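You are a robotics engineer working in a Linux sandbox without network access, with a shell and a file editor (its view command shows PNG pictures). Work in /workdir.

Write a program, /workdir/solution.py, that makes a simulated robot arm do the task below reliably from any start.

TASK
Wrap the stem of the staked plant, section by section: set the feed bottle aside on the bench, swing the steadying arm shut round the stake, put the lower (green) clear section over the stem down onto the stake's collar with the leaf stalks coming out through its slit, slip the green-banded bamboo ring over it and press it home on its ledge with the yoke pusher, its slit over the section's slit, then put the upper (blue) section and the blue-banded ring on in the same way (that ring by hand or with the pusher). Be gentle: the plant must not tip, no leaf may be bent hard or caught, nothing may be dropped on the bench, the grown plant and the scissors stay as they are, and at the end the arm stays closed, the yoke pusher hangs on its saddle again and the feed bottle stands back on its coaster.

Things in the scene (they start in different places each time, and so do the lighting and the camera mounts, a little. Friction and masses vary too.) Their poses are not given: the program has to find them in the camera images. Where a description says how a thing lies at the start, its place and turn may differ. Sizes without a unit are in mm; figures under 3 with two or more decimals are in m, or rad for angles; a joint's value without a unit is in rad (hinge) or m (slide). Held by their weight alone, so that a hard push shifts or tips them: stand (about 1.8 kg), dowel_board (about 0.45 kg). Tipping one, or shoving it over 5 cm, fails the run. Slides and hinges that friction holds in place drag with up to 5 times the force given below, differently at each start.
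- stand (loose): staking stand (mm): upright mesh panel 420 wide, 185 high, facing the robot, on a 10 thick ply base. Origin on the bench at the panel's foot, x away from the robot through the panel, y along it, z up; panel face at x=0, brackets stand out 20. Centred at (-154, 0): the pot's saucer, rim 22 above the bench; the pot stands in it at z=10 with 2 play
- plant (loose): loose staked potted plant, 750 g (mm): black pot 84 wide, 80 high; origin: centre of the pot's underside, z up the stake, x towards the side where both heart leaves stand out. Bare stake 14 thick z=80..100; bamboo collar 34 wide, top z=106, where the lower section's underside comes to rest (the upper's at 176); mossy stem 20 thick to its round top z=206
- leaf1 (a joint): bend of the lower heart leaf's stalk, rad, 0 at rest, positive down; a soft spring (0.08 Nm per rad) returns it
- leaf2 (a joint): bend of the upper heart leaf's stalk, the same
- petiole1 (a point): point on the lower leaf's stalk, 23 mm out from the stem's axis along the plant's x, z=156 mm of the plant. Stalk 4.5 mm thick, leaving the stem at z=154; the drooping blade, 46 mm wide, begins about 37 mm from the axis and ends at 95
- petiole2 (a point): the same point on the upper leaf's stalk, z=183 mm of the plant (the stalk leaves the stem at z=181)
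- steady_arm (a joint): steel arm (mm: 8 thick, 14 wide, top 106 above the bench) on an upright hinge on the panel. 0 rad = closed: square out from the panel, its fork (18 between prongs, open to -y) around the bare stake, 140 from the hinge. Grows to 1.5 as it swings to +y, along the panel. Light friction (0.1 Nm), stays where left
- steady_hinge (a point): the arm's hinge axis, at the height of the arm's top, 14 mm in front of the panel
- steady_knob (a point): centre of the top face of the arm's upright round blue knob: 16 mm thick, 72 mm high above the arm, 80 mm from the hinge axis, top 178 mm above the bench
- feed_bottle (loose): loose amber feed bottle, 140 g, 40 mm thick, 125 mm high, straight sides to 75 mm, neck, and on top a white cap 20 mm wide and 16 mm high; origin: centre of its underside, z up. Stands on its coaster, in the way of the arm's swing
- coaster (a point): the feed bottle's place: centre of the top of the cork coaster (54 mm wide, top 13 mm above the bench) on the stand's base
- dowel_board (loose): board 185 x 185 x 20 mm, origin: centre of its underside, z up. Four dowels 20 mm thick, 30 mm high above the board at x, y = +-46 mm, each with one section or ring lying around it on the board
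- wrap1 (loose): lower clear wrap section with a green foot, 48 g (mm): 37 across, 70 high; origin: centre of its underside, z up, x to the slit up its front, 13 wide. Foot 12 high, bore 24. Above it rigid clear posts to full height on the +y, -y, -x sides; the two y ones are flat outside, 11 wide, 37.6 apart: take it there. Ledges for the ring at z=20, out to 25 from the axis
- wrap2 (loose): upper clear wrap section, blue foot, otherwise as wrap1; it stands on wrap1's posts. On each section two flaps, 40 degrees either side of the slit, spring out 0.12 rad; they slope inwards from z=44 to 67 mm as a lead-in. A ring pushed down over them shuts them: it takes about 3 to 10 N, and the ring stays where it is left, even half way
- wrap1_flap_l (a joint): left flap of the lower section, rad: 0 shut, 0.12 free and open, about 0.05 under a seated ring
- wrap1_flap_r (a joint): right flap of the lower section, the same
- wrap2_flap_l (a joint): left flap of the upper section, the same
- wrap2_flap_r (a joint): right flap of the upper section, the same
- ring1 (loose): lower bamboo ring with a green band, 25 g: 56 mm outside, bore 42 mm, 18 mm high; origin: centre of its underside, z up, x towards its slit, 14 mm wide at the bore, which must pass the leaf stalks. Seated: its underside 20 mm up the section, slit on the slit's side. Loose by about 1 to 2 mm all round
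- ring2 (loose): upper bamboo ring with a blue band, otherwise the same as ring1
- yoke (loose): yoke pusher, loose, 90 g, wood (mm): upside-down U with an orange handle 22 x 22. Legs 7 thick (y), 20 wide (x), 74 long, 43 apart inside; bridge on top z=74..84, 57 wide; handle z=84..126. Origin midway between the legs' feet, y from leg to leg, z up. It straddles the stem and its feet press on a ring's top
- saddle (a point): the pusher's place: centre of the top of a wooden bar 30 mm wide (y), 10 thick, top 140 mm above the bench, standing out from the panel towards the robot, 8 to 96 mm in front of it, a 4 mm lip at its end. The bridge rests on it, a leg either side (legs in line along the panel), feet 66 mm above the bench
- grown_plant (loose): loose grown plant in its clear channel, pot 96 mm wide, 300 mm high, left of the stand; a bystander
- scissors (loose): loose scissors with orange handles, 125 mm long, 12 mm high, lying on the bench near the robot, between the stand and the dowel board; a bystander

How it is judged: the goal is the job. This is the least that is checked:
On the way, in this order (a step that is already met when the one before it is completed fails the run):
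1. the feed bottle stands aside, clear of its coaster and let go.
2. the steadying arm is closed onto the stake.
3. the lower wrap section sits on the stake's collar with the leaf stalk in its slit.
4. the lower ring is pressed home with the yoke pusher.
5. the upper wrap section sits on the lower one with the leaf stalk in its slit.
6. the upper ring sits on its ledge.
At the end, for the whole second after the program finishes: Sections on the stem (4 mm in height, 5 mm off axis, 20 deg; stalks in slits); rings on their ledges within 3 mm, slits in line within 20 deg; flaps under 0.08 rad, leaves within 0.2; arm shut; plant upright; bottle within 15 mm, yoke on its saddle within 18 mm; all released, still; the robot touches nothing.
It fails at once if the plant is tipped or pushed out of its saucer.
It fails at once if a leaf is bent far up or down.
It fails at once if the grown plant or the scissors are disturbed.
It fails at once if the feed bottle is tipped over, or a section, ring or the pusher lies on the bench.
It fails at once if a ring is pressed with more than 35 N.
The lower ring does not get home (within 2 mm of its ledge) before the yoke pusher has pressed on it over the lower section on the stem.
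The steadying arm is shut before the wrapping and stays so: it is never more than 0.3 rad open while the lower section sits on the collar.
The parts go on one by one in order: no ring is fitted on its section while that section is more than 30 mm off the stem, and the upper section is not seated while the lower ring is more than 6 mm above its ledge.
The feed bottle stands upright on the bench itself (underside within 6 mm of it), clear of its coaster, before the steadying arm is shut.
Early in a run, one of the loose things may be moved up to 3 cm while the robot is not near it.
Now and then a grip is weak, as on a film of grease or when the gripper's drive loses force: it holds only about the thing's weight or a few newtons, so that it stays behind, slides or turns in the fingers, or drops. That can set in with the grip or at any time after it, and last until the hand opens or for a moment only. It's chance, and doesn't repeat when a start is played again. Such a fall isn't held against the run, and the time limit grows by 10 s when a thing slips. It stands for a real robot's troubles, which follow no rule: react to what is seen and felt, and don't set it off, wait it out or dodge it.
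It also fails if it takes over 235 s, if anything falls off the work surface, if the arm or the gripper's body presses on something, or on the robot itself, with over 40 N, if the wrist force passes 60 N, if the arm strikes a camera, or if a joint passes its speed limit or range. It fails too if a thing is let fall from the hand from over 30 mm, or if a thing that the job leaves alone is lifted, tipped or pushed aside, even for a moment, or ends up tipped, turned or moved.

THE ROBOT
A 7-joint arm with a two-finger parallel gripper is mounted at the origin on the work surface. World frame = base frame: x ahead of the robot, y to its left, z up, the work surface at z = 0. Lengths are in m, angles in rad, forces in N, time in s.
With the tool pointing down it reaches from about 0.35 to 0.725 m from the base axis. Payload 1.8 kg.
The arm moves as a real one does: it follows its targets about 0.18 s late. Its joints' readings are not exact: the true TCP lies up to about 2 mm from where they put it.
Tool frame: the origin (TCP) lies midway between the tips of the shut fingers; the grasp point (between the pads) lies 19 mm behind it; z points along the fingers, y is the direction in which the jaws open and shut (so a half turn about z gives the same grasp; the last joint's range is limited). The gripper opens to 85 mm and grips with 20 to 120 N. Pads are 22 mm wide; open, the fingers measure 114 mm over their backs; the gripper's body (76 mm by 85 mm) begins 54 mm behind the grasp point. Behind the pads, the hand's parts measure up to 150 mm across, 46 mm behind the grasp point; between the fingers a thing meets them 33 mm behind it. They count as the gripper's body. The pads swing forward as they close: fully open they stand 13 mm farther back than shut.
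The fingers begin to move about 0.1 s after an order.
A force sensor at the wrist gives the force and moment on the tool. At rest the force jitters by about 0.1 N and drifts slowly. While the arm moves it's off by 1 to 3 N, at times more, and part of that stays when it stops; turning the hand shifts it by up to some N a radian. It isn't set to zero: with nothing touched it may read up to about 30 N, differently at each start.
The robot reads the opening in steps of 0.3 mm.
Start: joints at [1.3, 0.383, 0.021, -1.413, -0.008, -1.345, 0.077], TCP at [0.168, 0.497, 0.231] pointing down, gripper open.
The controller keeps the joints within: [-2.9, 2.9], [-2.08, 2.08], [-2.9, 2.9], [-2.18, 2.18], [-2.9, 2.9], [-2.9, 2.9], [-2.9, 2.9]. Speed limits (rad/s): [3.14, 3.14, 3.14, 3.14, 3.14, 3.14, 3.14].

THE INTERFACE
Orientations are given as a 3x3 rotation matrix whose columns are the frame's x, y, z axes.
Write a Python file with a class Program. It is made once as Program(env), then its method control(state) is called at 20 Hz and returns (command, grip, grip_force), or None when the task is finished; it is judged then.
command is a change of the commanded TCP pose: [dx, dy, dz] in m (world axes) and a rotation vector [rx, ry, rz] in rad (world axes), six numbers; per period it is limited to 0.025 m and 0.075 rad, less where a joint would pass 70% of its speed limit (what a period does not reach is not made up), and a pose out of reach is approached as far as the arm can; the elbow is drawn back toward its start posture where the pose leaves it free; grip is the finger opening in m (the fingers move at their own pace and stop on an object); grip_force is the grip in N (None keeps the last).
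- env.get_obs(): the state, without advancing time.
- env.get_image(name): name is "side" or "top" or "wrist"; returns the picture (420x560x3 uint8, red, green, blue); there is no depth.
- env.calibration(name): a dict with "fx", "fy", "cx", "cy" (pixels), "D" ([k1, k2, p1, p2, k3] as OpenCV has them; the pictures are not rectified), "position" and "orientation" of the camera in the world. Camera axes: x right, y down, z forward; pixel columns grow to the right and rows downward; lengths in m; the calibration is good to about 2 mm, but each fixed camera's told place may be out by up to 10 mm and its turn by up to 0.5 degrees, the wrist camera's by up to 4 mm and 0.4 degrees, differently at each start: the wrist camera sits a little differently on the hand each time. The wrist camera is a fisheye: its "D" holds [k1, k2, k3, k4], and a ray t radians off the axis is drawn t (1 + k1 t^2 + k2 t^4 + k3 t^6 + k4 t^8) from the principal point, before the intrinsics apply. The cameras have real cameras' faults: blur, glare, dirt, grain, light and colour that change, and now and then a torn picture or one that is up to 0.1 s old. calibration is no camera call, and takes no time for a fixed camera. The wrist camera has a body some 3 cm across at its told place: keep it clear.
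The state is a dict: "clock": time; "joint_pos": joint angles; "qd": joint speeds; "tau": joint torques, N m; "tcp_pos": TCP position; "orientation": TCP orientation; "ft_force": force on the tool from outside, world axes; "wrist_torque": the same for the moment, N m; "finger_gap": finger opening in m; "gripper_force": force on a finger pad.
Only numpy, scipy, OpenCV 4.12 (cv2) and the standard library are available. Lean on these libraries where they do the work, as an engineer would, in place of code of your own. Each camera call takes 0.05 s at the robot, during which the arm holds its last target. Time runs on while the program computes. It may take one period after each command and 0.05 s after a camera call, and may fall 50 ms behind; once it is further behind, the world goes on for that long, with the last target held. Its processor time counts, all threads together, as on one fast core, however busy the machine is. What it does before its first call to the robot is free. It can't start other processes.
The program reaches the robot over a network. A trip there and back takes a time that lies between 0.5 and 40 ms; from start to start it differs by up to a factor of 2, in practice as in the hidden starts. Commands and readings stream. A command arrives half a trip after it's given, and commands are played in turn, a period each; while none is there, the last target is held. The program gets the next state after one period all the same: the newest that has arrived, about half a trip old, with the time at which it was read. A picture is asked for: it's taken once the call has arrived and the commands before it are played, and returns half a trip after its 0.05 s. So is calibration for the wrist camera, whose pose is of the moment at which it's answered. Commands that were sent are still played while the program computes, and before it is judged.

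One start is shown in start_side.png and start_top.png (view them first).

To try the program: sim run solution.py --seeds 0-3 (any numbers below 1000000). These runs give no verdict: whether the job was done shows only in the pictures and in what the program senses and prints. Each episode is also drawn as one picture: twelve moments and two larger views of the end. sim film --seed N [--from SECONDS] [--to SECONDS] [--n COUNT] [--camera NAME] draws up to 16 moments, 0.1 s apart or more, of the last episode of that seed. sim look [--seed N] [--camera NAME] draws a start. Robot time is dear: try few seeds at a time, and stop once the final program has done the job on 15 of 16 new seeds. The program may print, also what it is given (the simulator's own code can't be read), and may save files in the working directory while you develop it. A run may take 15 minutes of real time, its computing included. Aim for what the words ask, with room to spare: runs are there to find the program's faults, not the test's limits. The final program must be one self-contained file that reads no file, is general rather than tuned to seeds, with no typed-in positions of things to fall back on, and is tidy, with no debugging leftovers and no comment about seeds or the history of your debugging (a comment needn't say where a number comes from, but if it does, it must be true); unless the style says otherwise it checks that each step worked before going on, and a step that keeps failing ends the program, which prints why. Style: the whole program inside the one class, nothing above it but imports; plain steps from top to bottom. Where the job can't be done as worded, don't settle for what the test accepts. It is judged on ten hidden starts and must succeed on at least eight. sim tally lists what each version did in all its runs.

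View /workdir/start_side.png

View /workdir/start_top.png

```bash
cd /workdir; ls -la; sim --help; sim run --help; sim look --help; sim film --help; nproc; python3 -V
```

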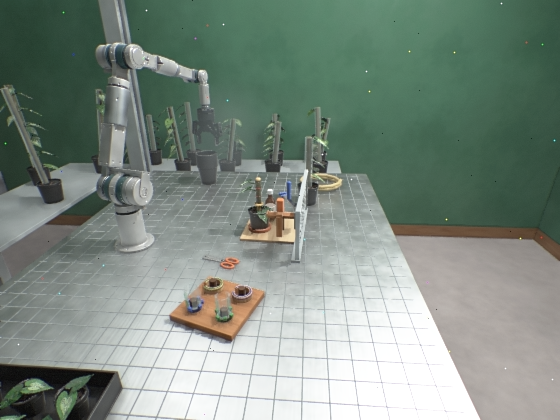

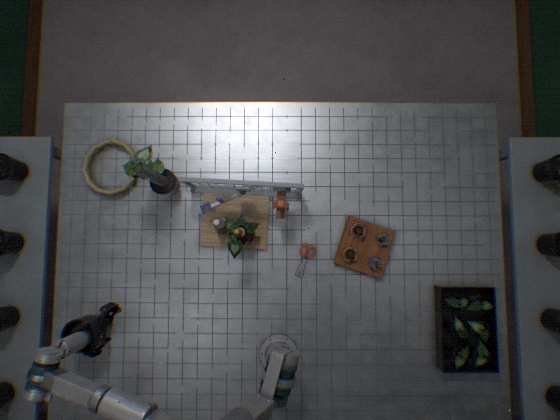

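```text
total 632
drwxr-xr-x  3 agent agent   4096 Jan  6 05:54 .
drwxr-xr-x 23 root  root    4096 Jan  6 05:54 ..
drwxr-xr-x  2 agent agent   4096 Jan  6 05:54 pics
-rw-r--r--  1 agent agent 294944 Jan  1  1970 start_side.png
-rw-r--r--  1 agent agent 334973 Jan  1  1970 start_top.png
usage: sim [-h] {run,look,film,tally} ...

positional arguments:
  {run,look,film,tally}

options:
  -h, --help            show this help message and exit
usage: sim run [-h] [--seeds SEEDS] [--film] program

positional arguments:
  program

options:
  -h, --help     show this help message and exit
  --seeds SEEDS
  --film
usage: sim look [-h] [--seed SEED] [--camera CAMERA]

options:
  -h, --help       show this help message and exit
  --seed SEED
  --camera CAMERA
usage: sim film [-h] [--seed SEED] [--from START] [--to STOP] [--n N]
                [--camera CAMERA]

options:
  -h, --help       show this help message and exit
  --seed SEED
  --from START
  --to STOP
  --n N
  --camera CAMERA
4
Python 3.13.15
```

```bash
cd /workdir; sim look --seed 1; sim look --seed 2 --camera top; sim look --seed 1 --camera wrist; sim tally; ls pics; python3 -c "import cv2,scipy,matplotlib;print(cv2.__version__)"; pip list 2>/dev/null
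```

```text
picture: /workdir/pics/look_1.png
picture: /workdir/pics/look_2.png
picture: /workdir/pics/look_3.png
no runs yet
look_1.png
look_2.png
look_3.png
Traceback (most recent call last):
  File "<string>", line 1, in <module>
    import cv2,scipy,matplotlib;print(cv2.__version__)
    ^^^^^^^^^^^^^^^^^^^^^^^^^^^
ModuleNotFoundError: No module named 'matplotlib'
```

View /workdir/pics/look_1.png

View /workdir/pics/look_2.png

View /workdir/pics/look_3.png

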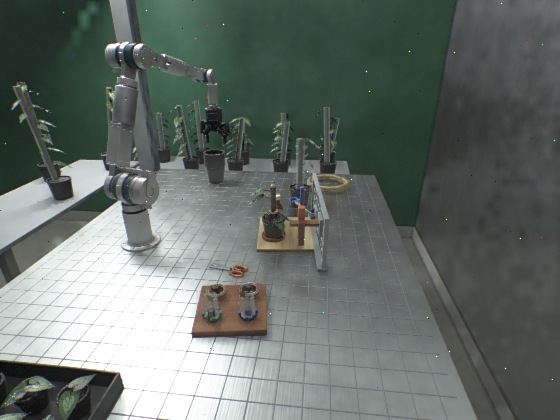

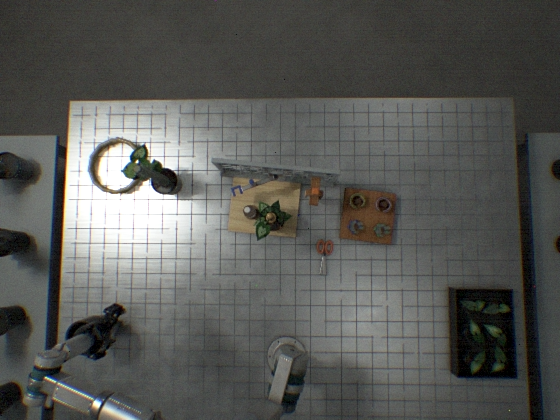

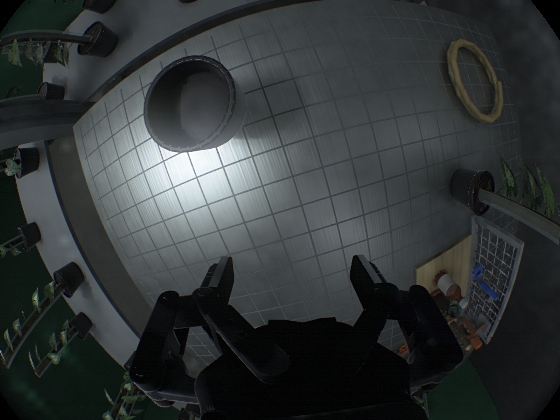

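```bash
cd /workdir; mkdir -p data dev; cat > dev/e0.py <<'E'
import numpy as np, cv2, pickle, time
class Program:
    def __init__(s, env):
        s.env=env
    def control(s, st):
        np.set_printoptions(precision=4,suppress=True)
        print(st)
        d={}
        for n in ('side','top','wrist'):
            c=s.env.calibration(n); print(n,c)
            d[n]=([s.env.get_image(n) for i in range(3)],c)
        R=np.array(st['orientation']);print(R.T@(np.array(c['position'])-st['tcp_pos']),R.T@np.array(c['orientation']))
        pickle.dump(d,open('/workdir/data/e0_%d.pkl'%int(d['top'][1]['position'][0]*1e6),'wb'))
        return None
E
time sim run dev/e0.py --seeds 0-1; ls data
```

```bash
cd /workdir; for s in 0 1 3 4 5 6 7 8 9 10 11 12; do sim look --seed $s --camera top; done; python3 -c "
import cv2,numpy as np
ims=[cv2.resize(cv2.imread(f'pics/look_{i}.png')[130:320,120:440],None,fx=2,fy=2,interpolation=cv2.INTER_CUBIC) for i in range(4,16)]
cv2.imwrite('pics/m.png',np.vstack([np.hstack(ims[i:i+3]) for i in range(0,12,3)]))"
```

View /workdir/pics/m.png

```text
seed 0: ran (1.9 s)
  peaks (forces smoothed over 0.04 s; joint_speed as a share of its limit): {'wrist_N': 0.02, 'joint_speed': 0.0}
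  printed:
    {'clock': 0.0, 'joint_pos': array([ 1.3011,  0.3833,  0.0259, -1.4137,  0.0038, -1.3447,  0.0735]), 'qd': array([-0.0017, -0.0009, -0.0014,  0.0008, -0.0017,  0.0039,  0.0004]), 'tau': array([ -0.1399, -22.3094,  -0.6886,  10.7012,  -0.3758,  -0.1048,
             0.0121]), 'tcp_pos': array([0.162 , 0.4993, 0.2306]), 'orientation': array([[ 0.3142,  0.9493, -0.013 ],
           [ 0.9494, -0.3142,  0.0032],
           [-0.001 , -0.0134, -0.9999]]), 'ft_force': array([  8.1132,  15.608 , -26.1443]), 'wrist_torque': array([ 0.3795, -0.5008, -0.1835]), 'gripper_force': 0.0, 'finger_gap': 0.085312}
    side {'fx': 344.40875, 'fy': 343.95374999999996, 'cx': 277.53999999999996, 'cy': 210.83, 'D': array([-0.0497,  0.0598, -0.0006,  0.0012, -0.021 ]), 'position': array([ 0.6114, -1.0252,  0.6363]), 'orientation': array([[ 0.9966,  0.0219, -0.0795],
           [ 0.0811, -0.438 ,  0.8953],
           [-0.0152, -0.8987, -0.4383]])}
    top {'fx': 344.3475, 'fy': 343.9275, 'cx': 276.805, 'cy': 211.69625, 'D': array([-0.0525,  0.0642,  0.0005,  0.0004, -0.0226]), 'position': array([0.4308, 0.0062, 1.2853]), 'orientation': array([[ 0.0083, -0.9969,  0.0786],
           [-1.    , -0.0081,  0.0018],
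           [-0.0011, -0.0786, -0.9969]])}
    wrist {'fx': 217.4375, 'fy': 217.44449999999998, 'cx': 276.6545, 'cy': 212.202, 'D': array([-0.0245, -0.0006,  0.0028, -0.0015]), 'position': array([0.176 , 0.5837, 0.3732]), 'orientation': array([[ 0.9492, -0.2933, -0.1137],
           [-0.3143, -0.8994, -0.3037],
           [-0.0132,  0.3241, -0.9459]])}
    [ 0.0843 -0.0151 -0.1425] [[-0.0001 -0.9464 -0.3231]
     [ 1.     -0.0001  0.0001]
     [-0.0001 -0.3231  0.9464]]
seed 1: ran (1.93 s)
  peaks (forces smoothed over 0.04 s; joint_speed as a share of its limit): {'wrist_N': 0.02, 'joint_speed': 0.0}
  printed:
    {'clock': 0.0, 'joint_pos': array([ 1.3011,  0.3833,  0.0259, -1.4137,  0.0038, -1.3447,  0.0734]), 'qd': array([-0.0014, -0.0002,  0.0021,  0.0024, -0.0014,  0.0025,  0.0009]), 'tau': array([ -0.1382, -22.2963,  -0.6823,  10.7168,  -0.3641,  -0.0998,
             0.0119]), 'tcp_pos': array([0.162 , 0.4993, 0.2306]), 'orientation': array([[ 0.3141,  0.9493, -0.013 ],
           [ 0.9494, -0.3141,  0.0033],
           [-0.001 , -0.0134, -0.9999]]), 'ft_force': array([  2.3282, -14.8693,  -6.7414]), 'wrist_torque': array([-0.1654,  0.0418, -0.1692]), 'gripper_force': 0.0, 'finger_gap': 0.085312}
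    side {'fx': 344.40875, 'fy': 343.95374999999996, 'cx': 277.53999999999996, 'cy': 210.83, 'D': array([-0.0497,  0.0598, -0.0006,  0.0012, -0.021 ]), 'position': array([ 0.628 , -1.0282,  0.6326]), 'orientation': array([[ 0.9937,  0.0401, -0.1047],
           [ 0.1118, -0.4241,  0.8987],
           [-0.0083, -0.9047, -0.4259]])}
    top {'fx': 344.3475, 'fy': 343.9275, 'cx': 276.805, 'cy': 211.69625, 'D': array([-0.0525,  0.0642,  0.0005,  0.0004, -0.0226]), 'position': array([0.4252, 0.0284, 1.264 ]), 'orientation': array([[ 0.0145, -0.9965,  0.082 ],
           [-0.9996, -0.0163, -0.0213],
           [ 0.0225, -0.0816, -0.9964]])}
    wrist {'fx': 217.4375, 'fy': 217.44449999999998, 'cx': 276.6545, 'cy': 212.202, 'D': array([-0.0245, -0.0006,  0.0028, -0.0015]), 'position': array([0.176 , 0.5837, 0.3732]), 'orientation': array([[ 0.9492, -0.2933, -0.1137],
           [-0.3143, -0.8994, -0.3037],
           [-0.0132,  0.3241, -0.9459]])}
    [ 0.0843 -0.0151 -0.1425] [[-0.0001 -0.9463 -0.3232]
     [ 1.     -0.0002  0.0001]
     [-0.0001 -0.3232  0.9463]]
2 run
e0_425243.pkl
e0_430831.pkl

real	0m28.117s
user	0m0.066s
sys	0m0.016s
```

```text
picture: /workdir/pics/look_4.png
picture: /workdir/pics/look_5.png
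picture: /workdir/pics/look_6.png
picture: /workdir/pics/look_7.png
picture: /workdir/pics/look_8.png
picture: /workdir/pics/look_9.png
picture: /workdir/pics/look_10.png
picture: /workdir/pics/look_11.png
picture: /workdir/pics/look_12.png
picture: /workdir/pics/look_13.png
picture: /workdir/pics/look_14.png
picture: /workdir/pics/look_15.png
```

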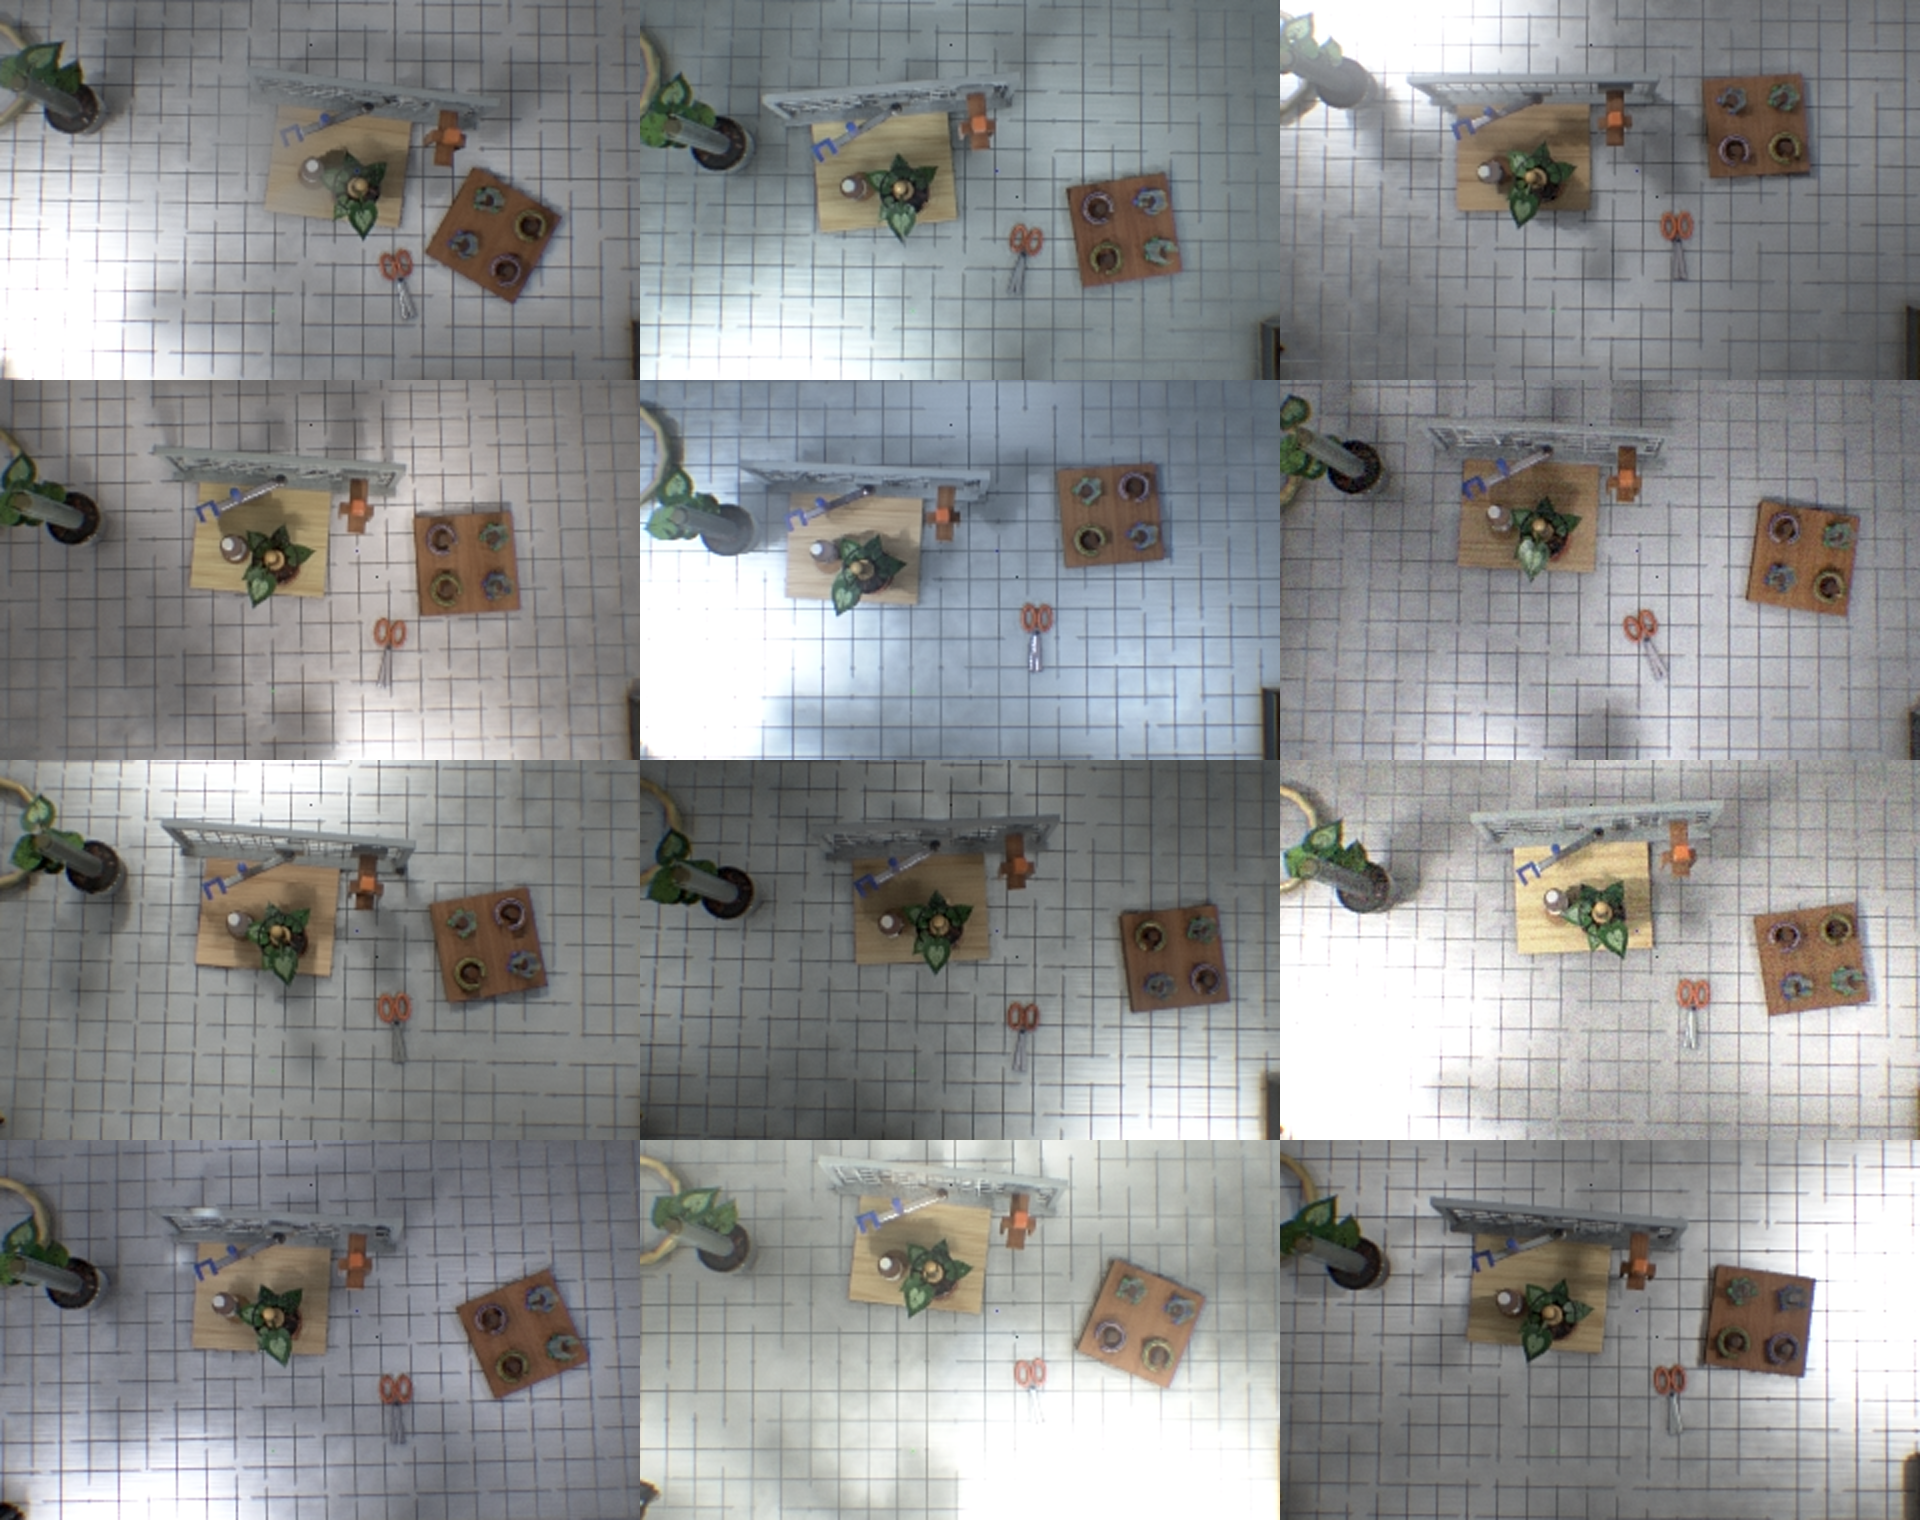

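```bash
cd /workdir; cat > dev/e1.py <<'E'
import numpy as np, cv2, pickle, time
from scipy.spatial.transform import Rotation as Rot
class Program:
    def __init__(s, env):
        s.env=env; s.g=s.run(); st=env.get_obs(); s.p=np.array(st['tcp_pos']); s.R=np.array(st['orientation']); s.grip=.085; s.shots=[]; s.log=[]
    def control(s, st):
        s.st=st; s.log.append((st,s.p.copy(),s.R.copy()))
        c=next(s.g,None)
        if c is None:
            pickle.dump((s.shots,s.log),open('/workdir/data/e1.pkl','wb')); return None
        return c,s.grip,20
    def down(s,yaw,tilt=0):
        return Rot.from_euler('z',yaw).as_matrix()@np.diag([1.,-1,-1])@Rot.from_euler('y',tilt).as_matrix()
    def move(s,p,R,v=.3):
        p0,R0=s.p,s.R; d=np.array(p)-p0; w=Rot.from_matrix(R@R0.T).as_rotvec()
        n=int(max(np.linalg.norm(d)/v,np.linalg.norm(w)/.8,.4)*20); u0=0
        for i in range(1,n+1):
            u=.5-.5*np.cos(np.pi*i/n); s.p=p0+u*d; s.R=Rot.from_rotvec(w*u).as_matrix()@R0
            yield np.r_[d,w]*(u-u0); u0=u
        for i in range(10): yield np.zeros(6)
    def shot(s,n='wrist'):
        s.shots.append((n,s.env.get_image(n),s.env.calibration(n),s.st))
        print(n,round(s.st['clock'],2),np.round((s.st['tcp_pos']-s.p)*1e3,1),np.round(Rot.from_matrix(s.st['orientation']@s.R.T).as_rotvec(),4),np.round(s.st['joint_pos'],2),np.round(s.st['ft_force'],1))
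    def run(s):
        s.shot('top');s.shot('side')
        c=s.env.calibration('top')
        def bp(u,v,z):
            r=c['orientation']@np.array([(u-c['cx'])/c['fx'],(v-c['cy'])/c['fy'],1]); return c['position']+r*(z-c['position'][2])/r[2]
        P=bp(251.5,224,.216);B=bp(362,245,.02);print(P,B)
        yield from s.move([.35,.3,.33],s.down(.6))
        for d,z,y in [((0,0),.30,0),((0,0),.24,0),((-.08,0),.24,0),((-.13,0),.24,0),((0,.08),.22,0),((0,0),.24,1.57),((0,0),.24,-1.57),((0.03,-.13),.24,0)]:
            yield from s.move([P[0]+d[0],P[1]+d[1],z],s.down(y)); s.shot()
        for d,z,y in [((0,0),.22,0),((-.03,0),.11,0),((-.08,0),.11,0),((0,0),.11,-1.57)]:
            yield from s.move([B[0]+d[0],B[1]+d[1],z],s.down(y)); s.shot()
        s.grip=0
        for i in range(30): yield np.zeros(6)
        s.shot()
E
time sim run dev/e1.py --seeds 1
python3 -c "
import cv2,numpy as np,pickle
S,L=pickle.load(open('data/e1.pkl','rb'))
ims=[cv2.resize(s[1][...,::-1],None,fx=1.8,fy=1.8,interpolation=cv2.INTER_CUBIC) for s in S[2:]]
for k,ix in enumerate([(0,1,2,3),(4,5,6,7),(8,9,10,12)]):
  cv2.imwrite(f'pics/m{k}.png',np.vstack([np.hstack([ims[i] for i in ix[:2]]),np.hstack([ims[i] for i in ix[2:]])]))
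print([(round(l[0]['clock'],2),round(l[0]['finger_gap'],4)) for l in L[-32:]])"
```

View /workdir/pics/m0.png

View /workdir/pics/m1.png

View /workdir/pics/m2.png

```text
seed 1: ran (25.46 s)
  peaks (forces smoothed over 0.04 s; joint_speed as a share of its limit): {'wrist_N': 2.43, 'joint_speed': 0.45}
  printed:
    top 0.0 [0. 0. 0.] [0. 0. 0.] [ 1.3   0.38  0.03 -1.41  0.   -1.34  0.07] [  2.3 -14.9  -6.7]
    side 0.0 [0. 0. 0.] [0. 0. 0.] [ 1.3   0.38  0.03 -1.41  0.   -1.34  0.07] [  2.3 -14.9  -6.7]
    [0.47262597 0.08241783 0.216     ] [ 0.41160352 -0.30814069  0.02      ]
    wrist 2.88 [ 6.1 -1.4  0.8] [-0.0126 -0.0012 -0.0056] [ 0.45  0.33 -0.29 -1.33  0.08 -1.5   0.18] [  1.5 -14.4  -6.9]
    wrist 3.87 [ 6.3 -1.9  0.9] [-0.0135 -0.001  -0.0062] [ 0.41  0.33 -0.21 -1.48  0.06 -1.34  0.2 ] [  1.5 -14.3  -7.1]
    wrist 4.85 [ 5.9 -1.   0.5] [-0.0138  0.0002 -0.004 ] [ 0.46  0.15 -0.18 -1.7   0.02 -1.29  0.28] [  2.  -14.5  -6.4]
    wrist 5.83 [ 6.  -1.1  0.6] [-0.0135 -0.0005 -0.004 ] [ 0.49  0.03 -0.15 -1.83 -0.01 -1.28  0.35] [  1.6 -14.8  -6.6]
    wrist 6.92 [ 5.9 -2.7  0.8] [-0.0125 -0.0022 -0.0074] [ 0.44  0.36 -0.05 -1.49  0.01 -1.3   0.4 ] [  1.7 -14.4  -6.8]
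    wrist 9.46 [ 6.1 -1.7  0.7] [ 0.0006 -0.0124 -0.0053] [ 0.17  0.27  0.1  -1.54 -0.03 -1.32 -1.29] [  2.5 -14.5  -7. ]
    wrist 13.94 [ 8.  -1.6  1.6] [-0.0004  0.0084 -0.0071] [ 0.41  0.35 -0.23 -1.46  0.08 -1.35  1.75] [  1.5 -13.6  -7.2]
    wrist 16.48 [ 5.7 -2.   0.6] [-0.0128 -0.0004 -0.0043] [-0.05  0.34  0.04 -1.45 -0.03 -1.35  0.  ] [  1.5 -14.7  -6.8]
    wrist 17.97 [7.2 0.  0.8] [-0.0131 -0.0003 -0.0015] [-0.51  0.39 -0.07 -1.44  0.02 -1.3  -0.58] [  1.7 -14.6  -6.6]
    wrist 18.96 [ 6.8 -2.2  1.8] [-0.0143 -0.0021 -0.0058] [-0.54  0.44 -0.08 -1.69  0.03 -1.   -0.61] [  2.  -15.1  -6.6]
    wrist 19.94 [ 6.2 -1.6  0.6] [-0.0126 -0.0008 -0.0069] [-0.58  0.37 -0.09 -1.81  0.03 -0.96 -0.68] [  1.8 -14.9  -6.9]
    wrist 22.48 [ 6.6 -1.8 -0.6] [-0.0009  0.0149 -0.0069] [-0.4   0.54 -0.25 -1.57  0.13 -1.06  0.9 ] [  1.7 -13.8  -6.5]
    wrist 24.07 [ 6.1 -2.   0.7] [-0.001   0.0134 -0.0062] [-0.46  0.51 -0.15 -1.59  0.07 -1.06  0.95] [  1.8 -13.4  -6.4]
seed 1 drawn, picture: /workdir/pics/film_3_1.png
1 run
[(22.43, 0.085), (22.48, 0.085), (22.62, 0.085), (22.67, 0.085), (22.72, 0.0815), (22.77, 0.075), (22.82, 0.0681), (22.87, 0.0609), (22.92, 0.0537), (22.97, 0.0461), (23.02, 0.0382), (23.07, 0.0303), (23.12, 0.0224), (23.17, 0.0144), (23.22, 0.0069), (23.27, 0.0007), (23.32, 0.0), (23.37, 0.0), (23.42, 0.0), (23.47, 0.0), (23.52, 0.0), (23.57, 0.0), (23.62, 0.0), (23.67, 0.0), (23.72, 0.0), (23.77, 0.0), (23.82, 0.0), (23.87, 0.0), (23.92, 0.0), (23.97, 0.0), (24.02, 0.0), (24.07, 0.0)]

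real	2m4.055s
user	0m0.064s
sys	0m0.038s
```

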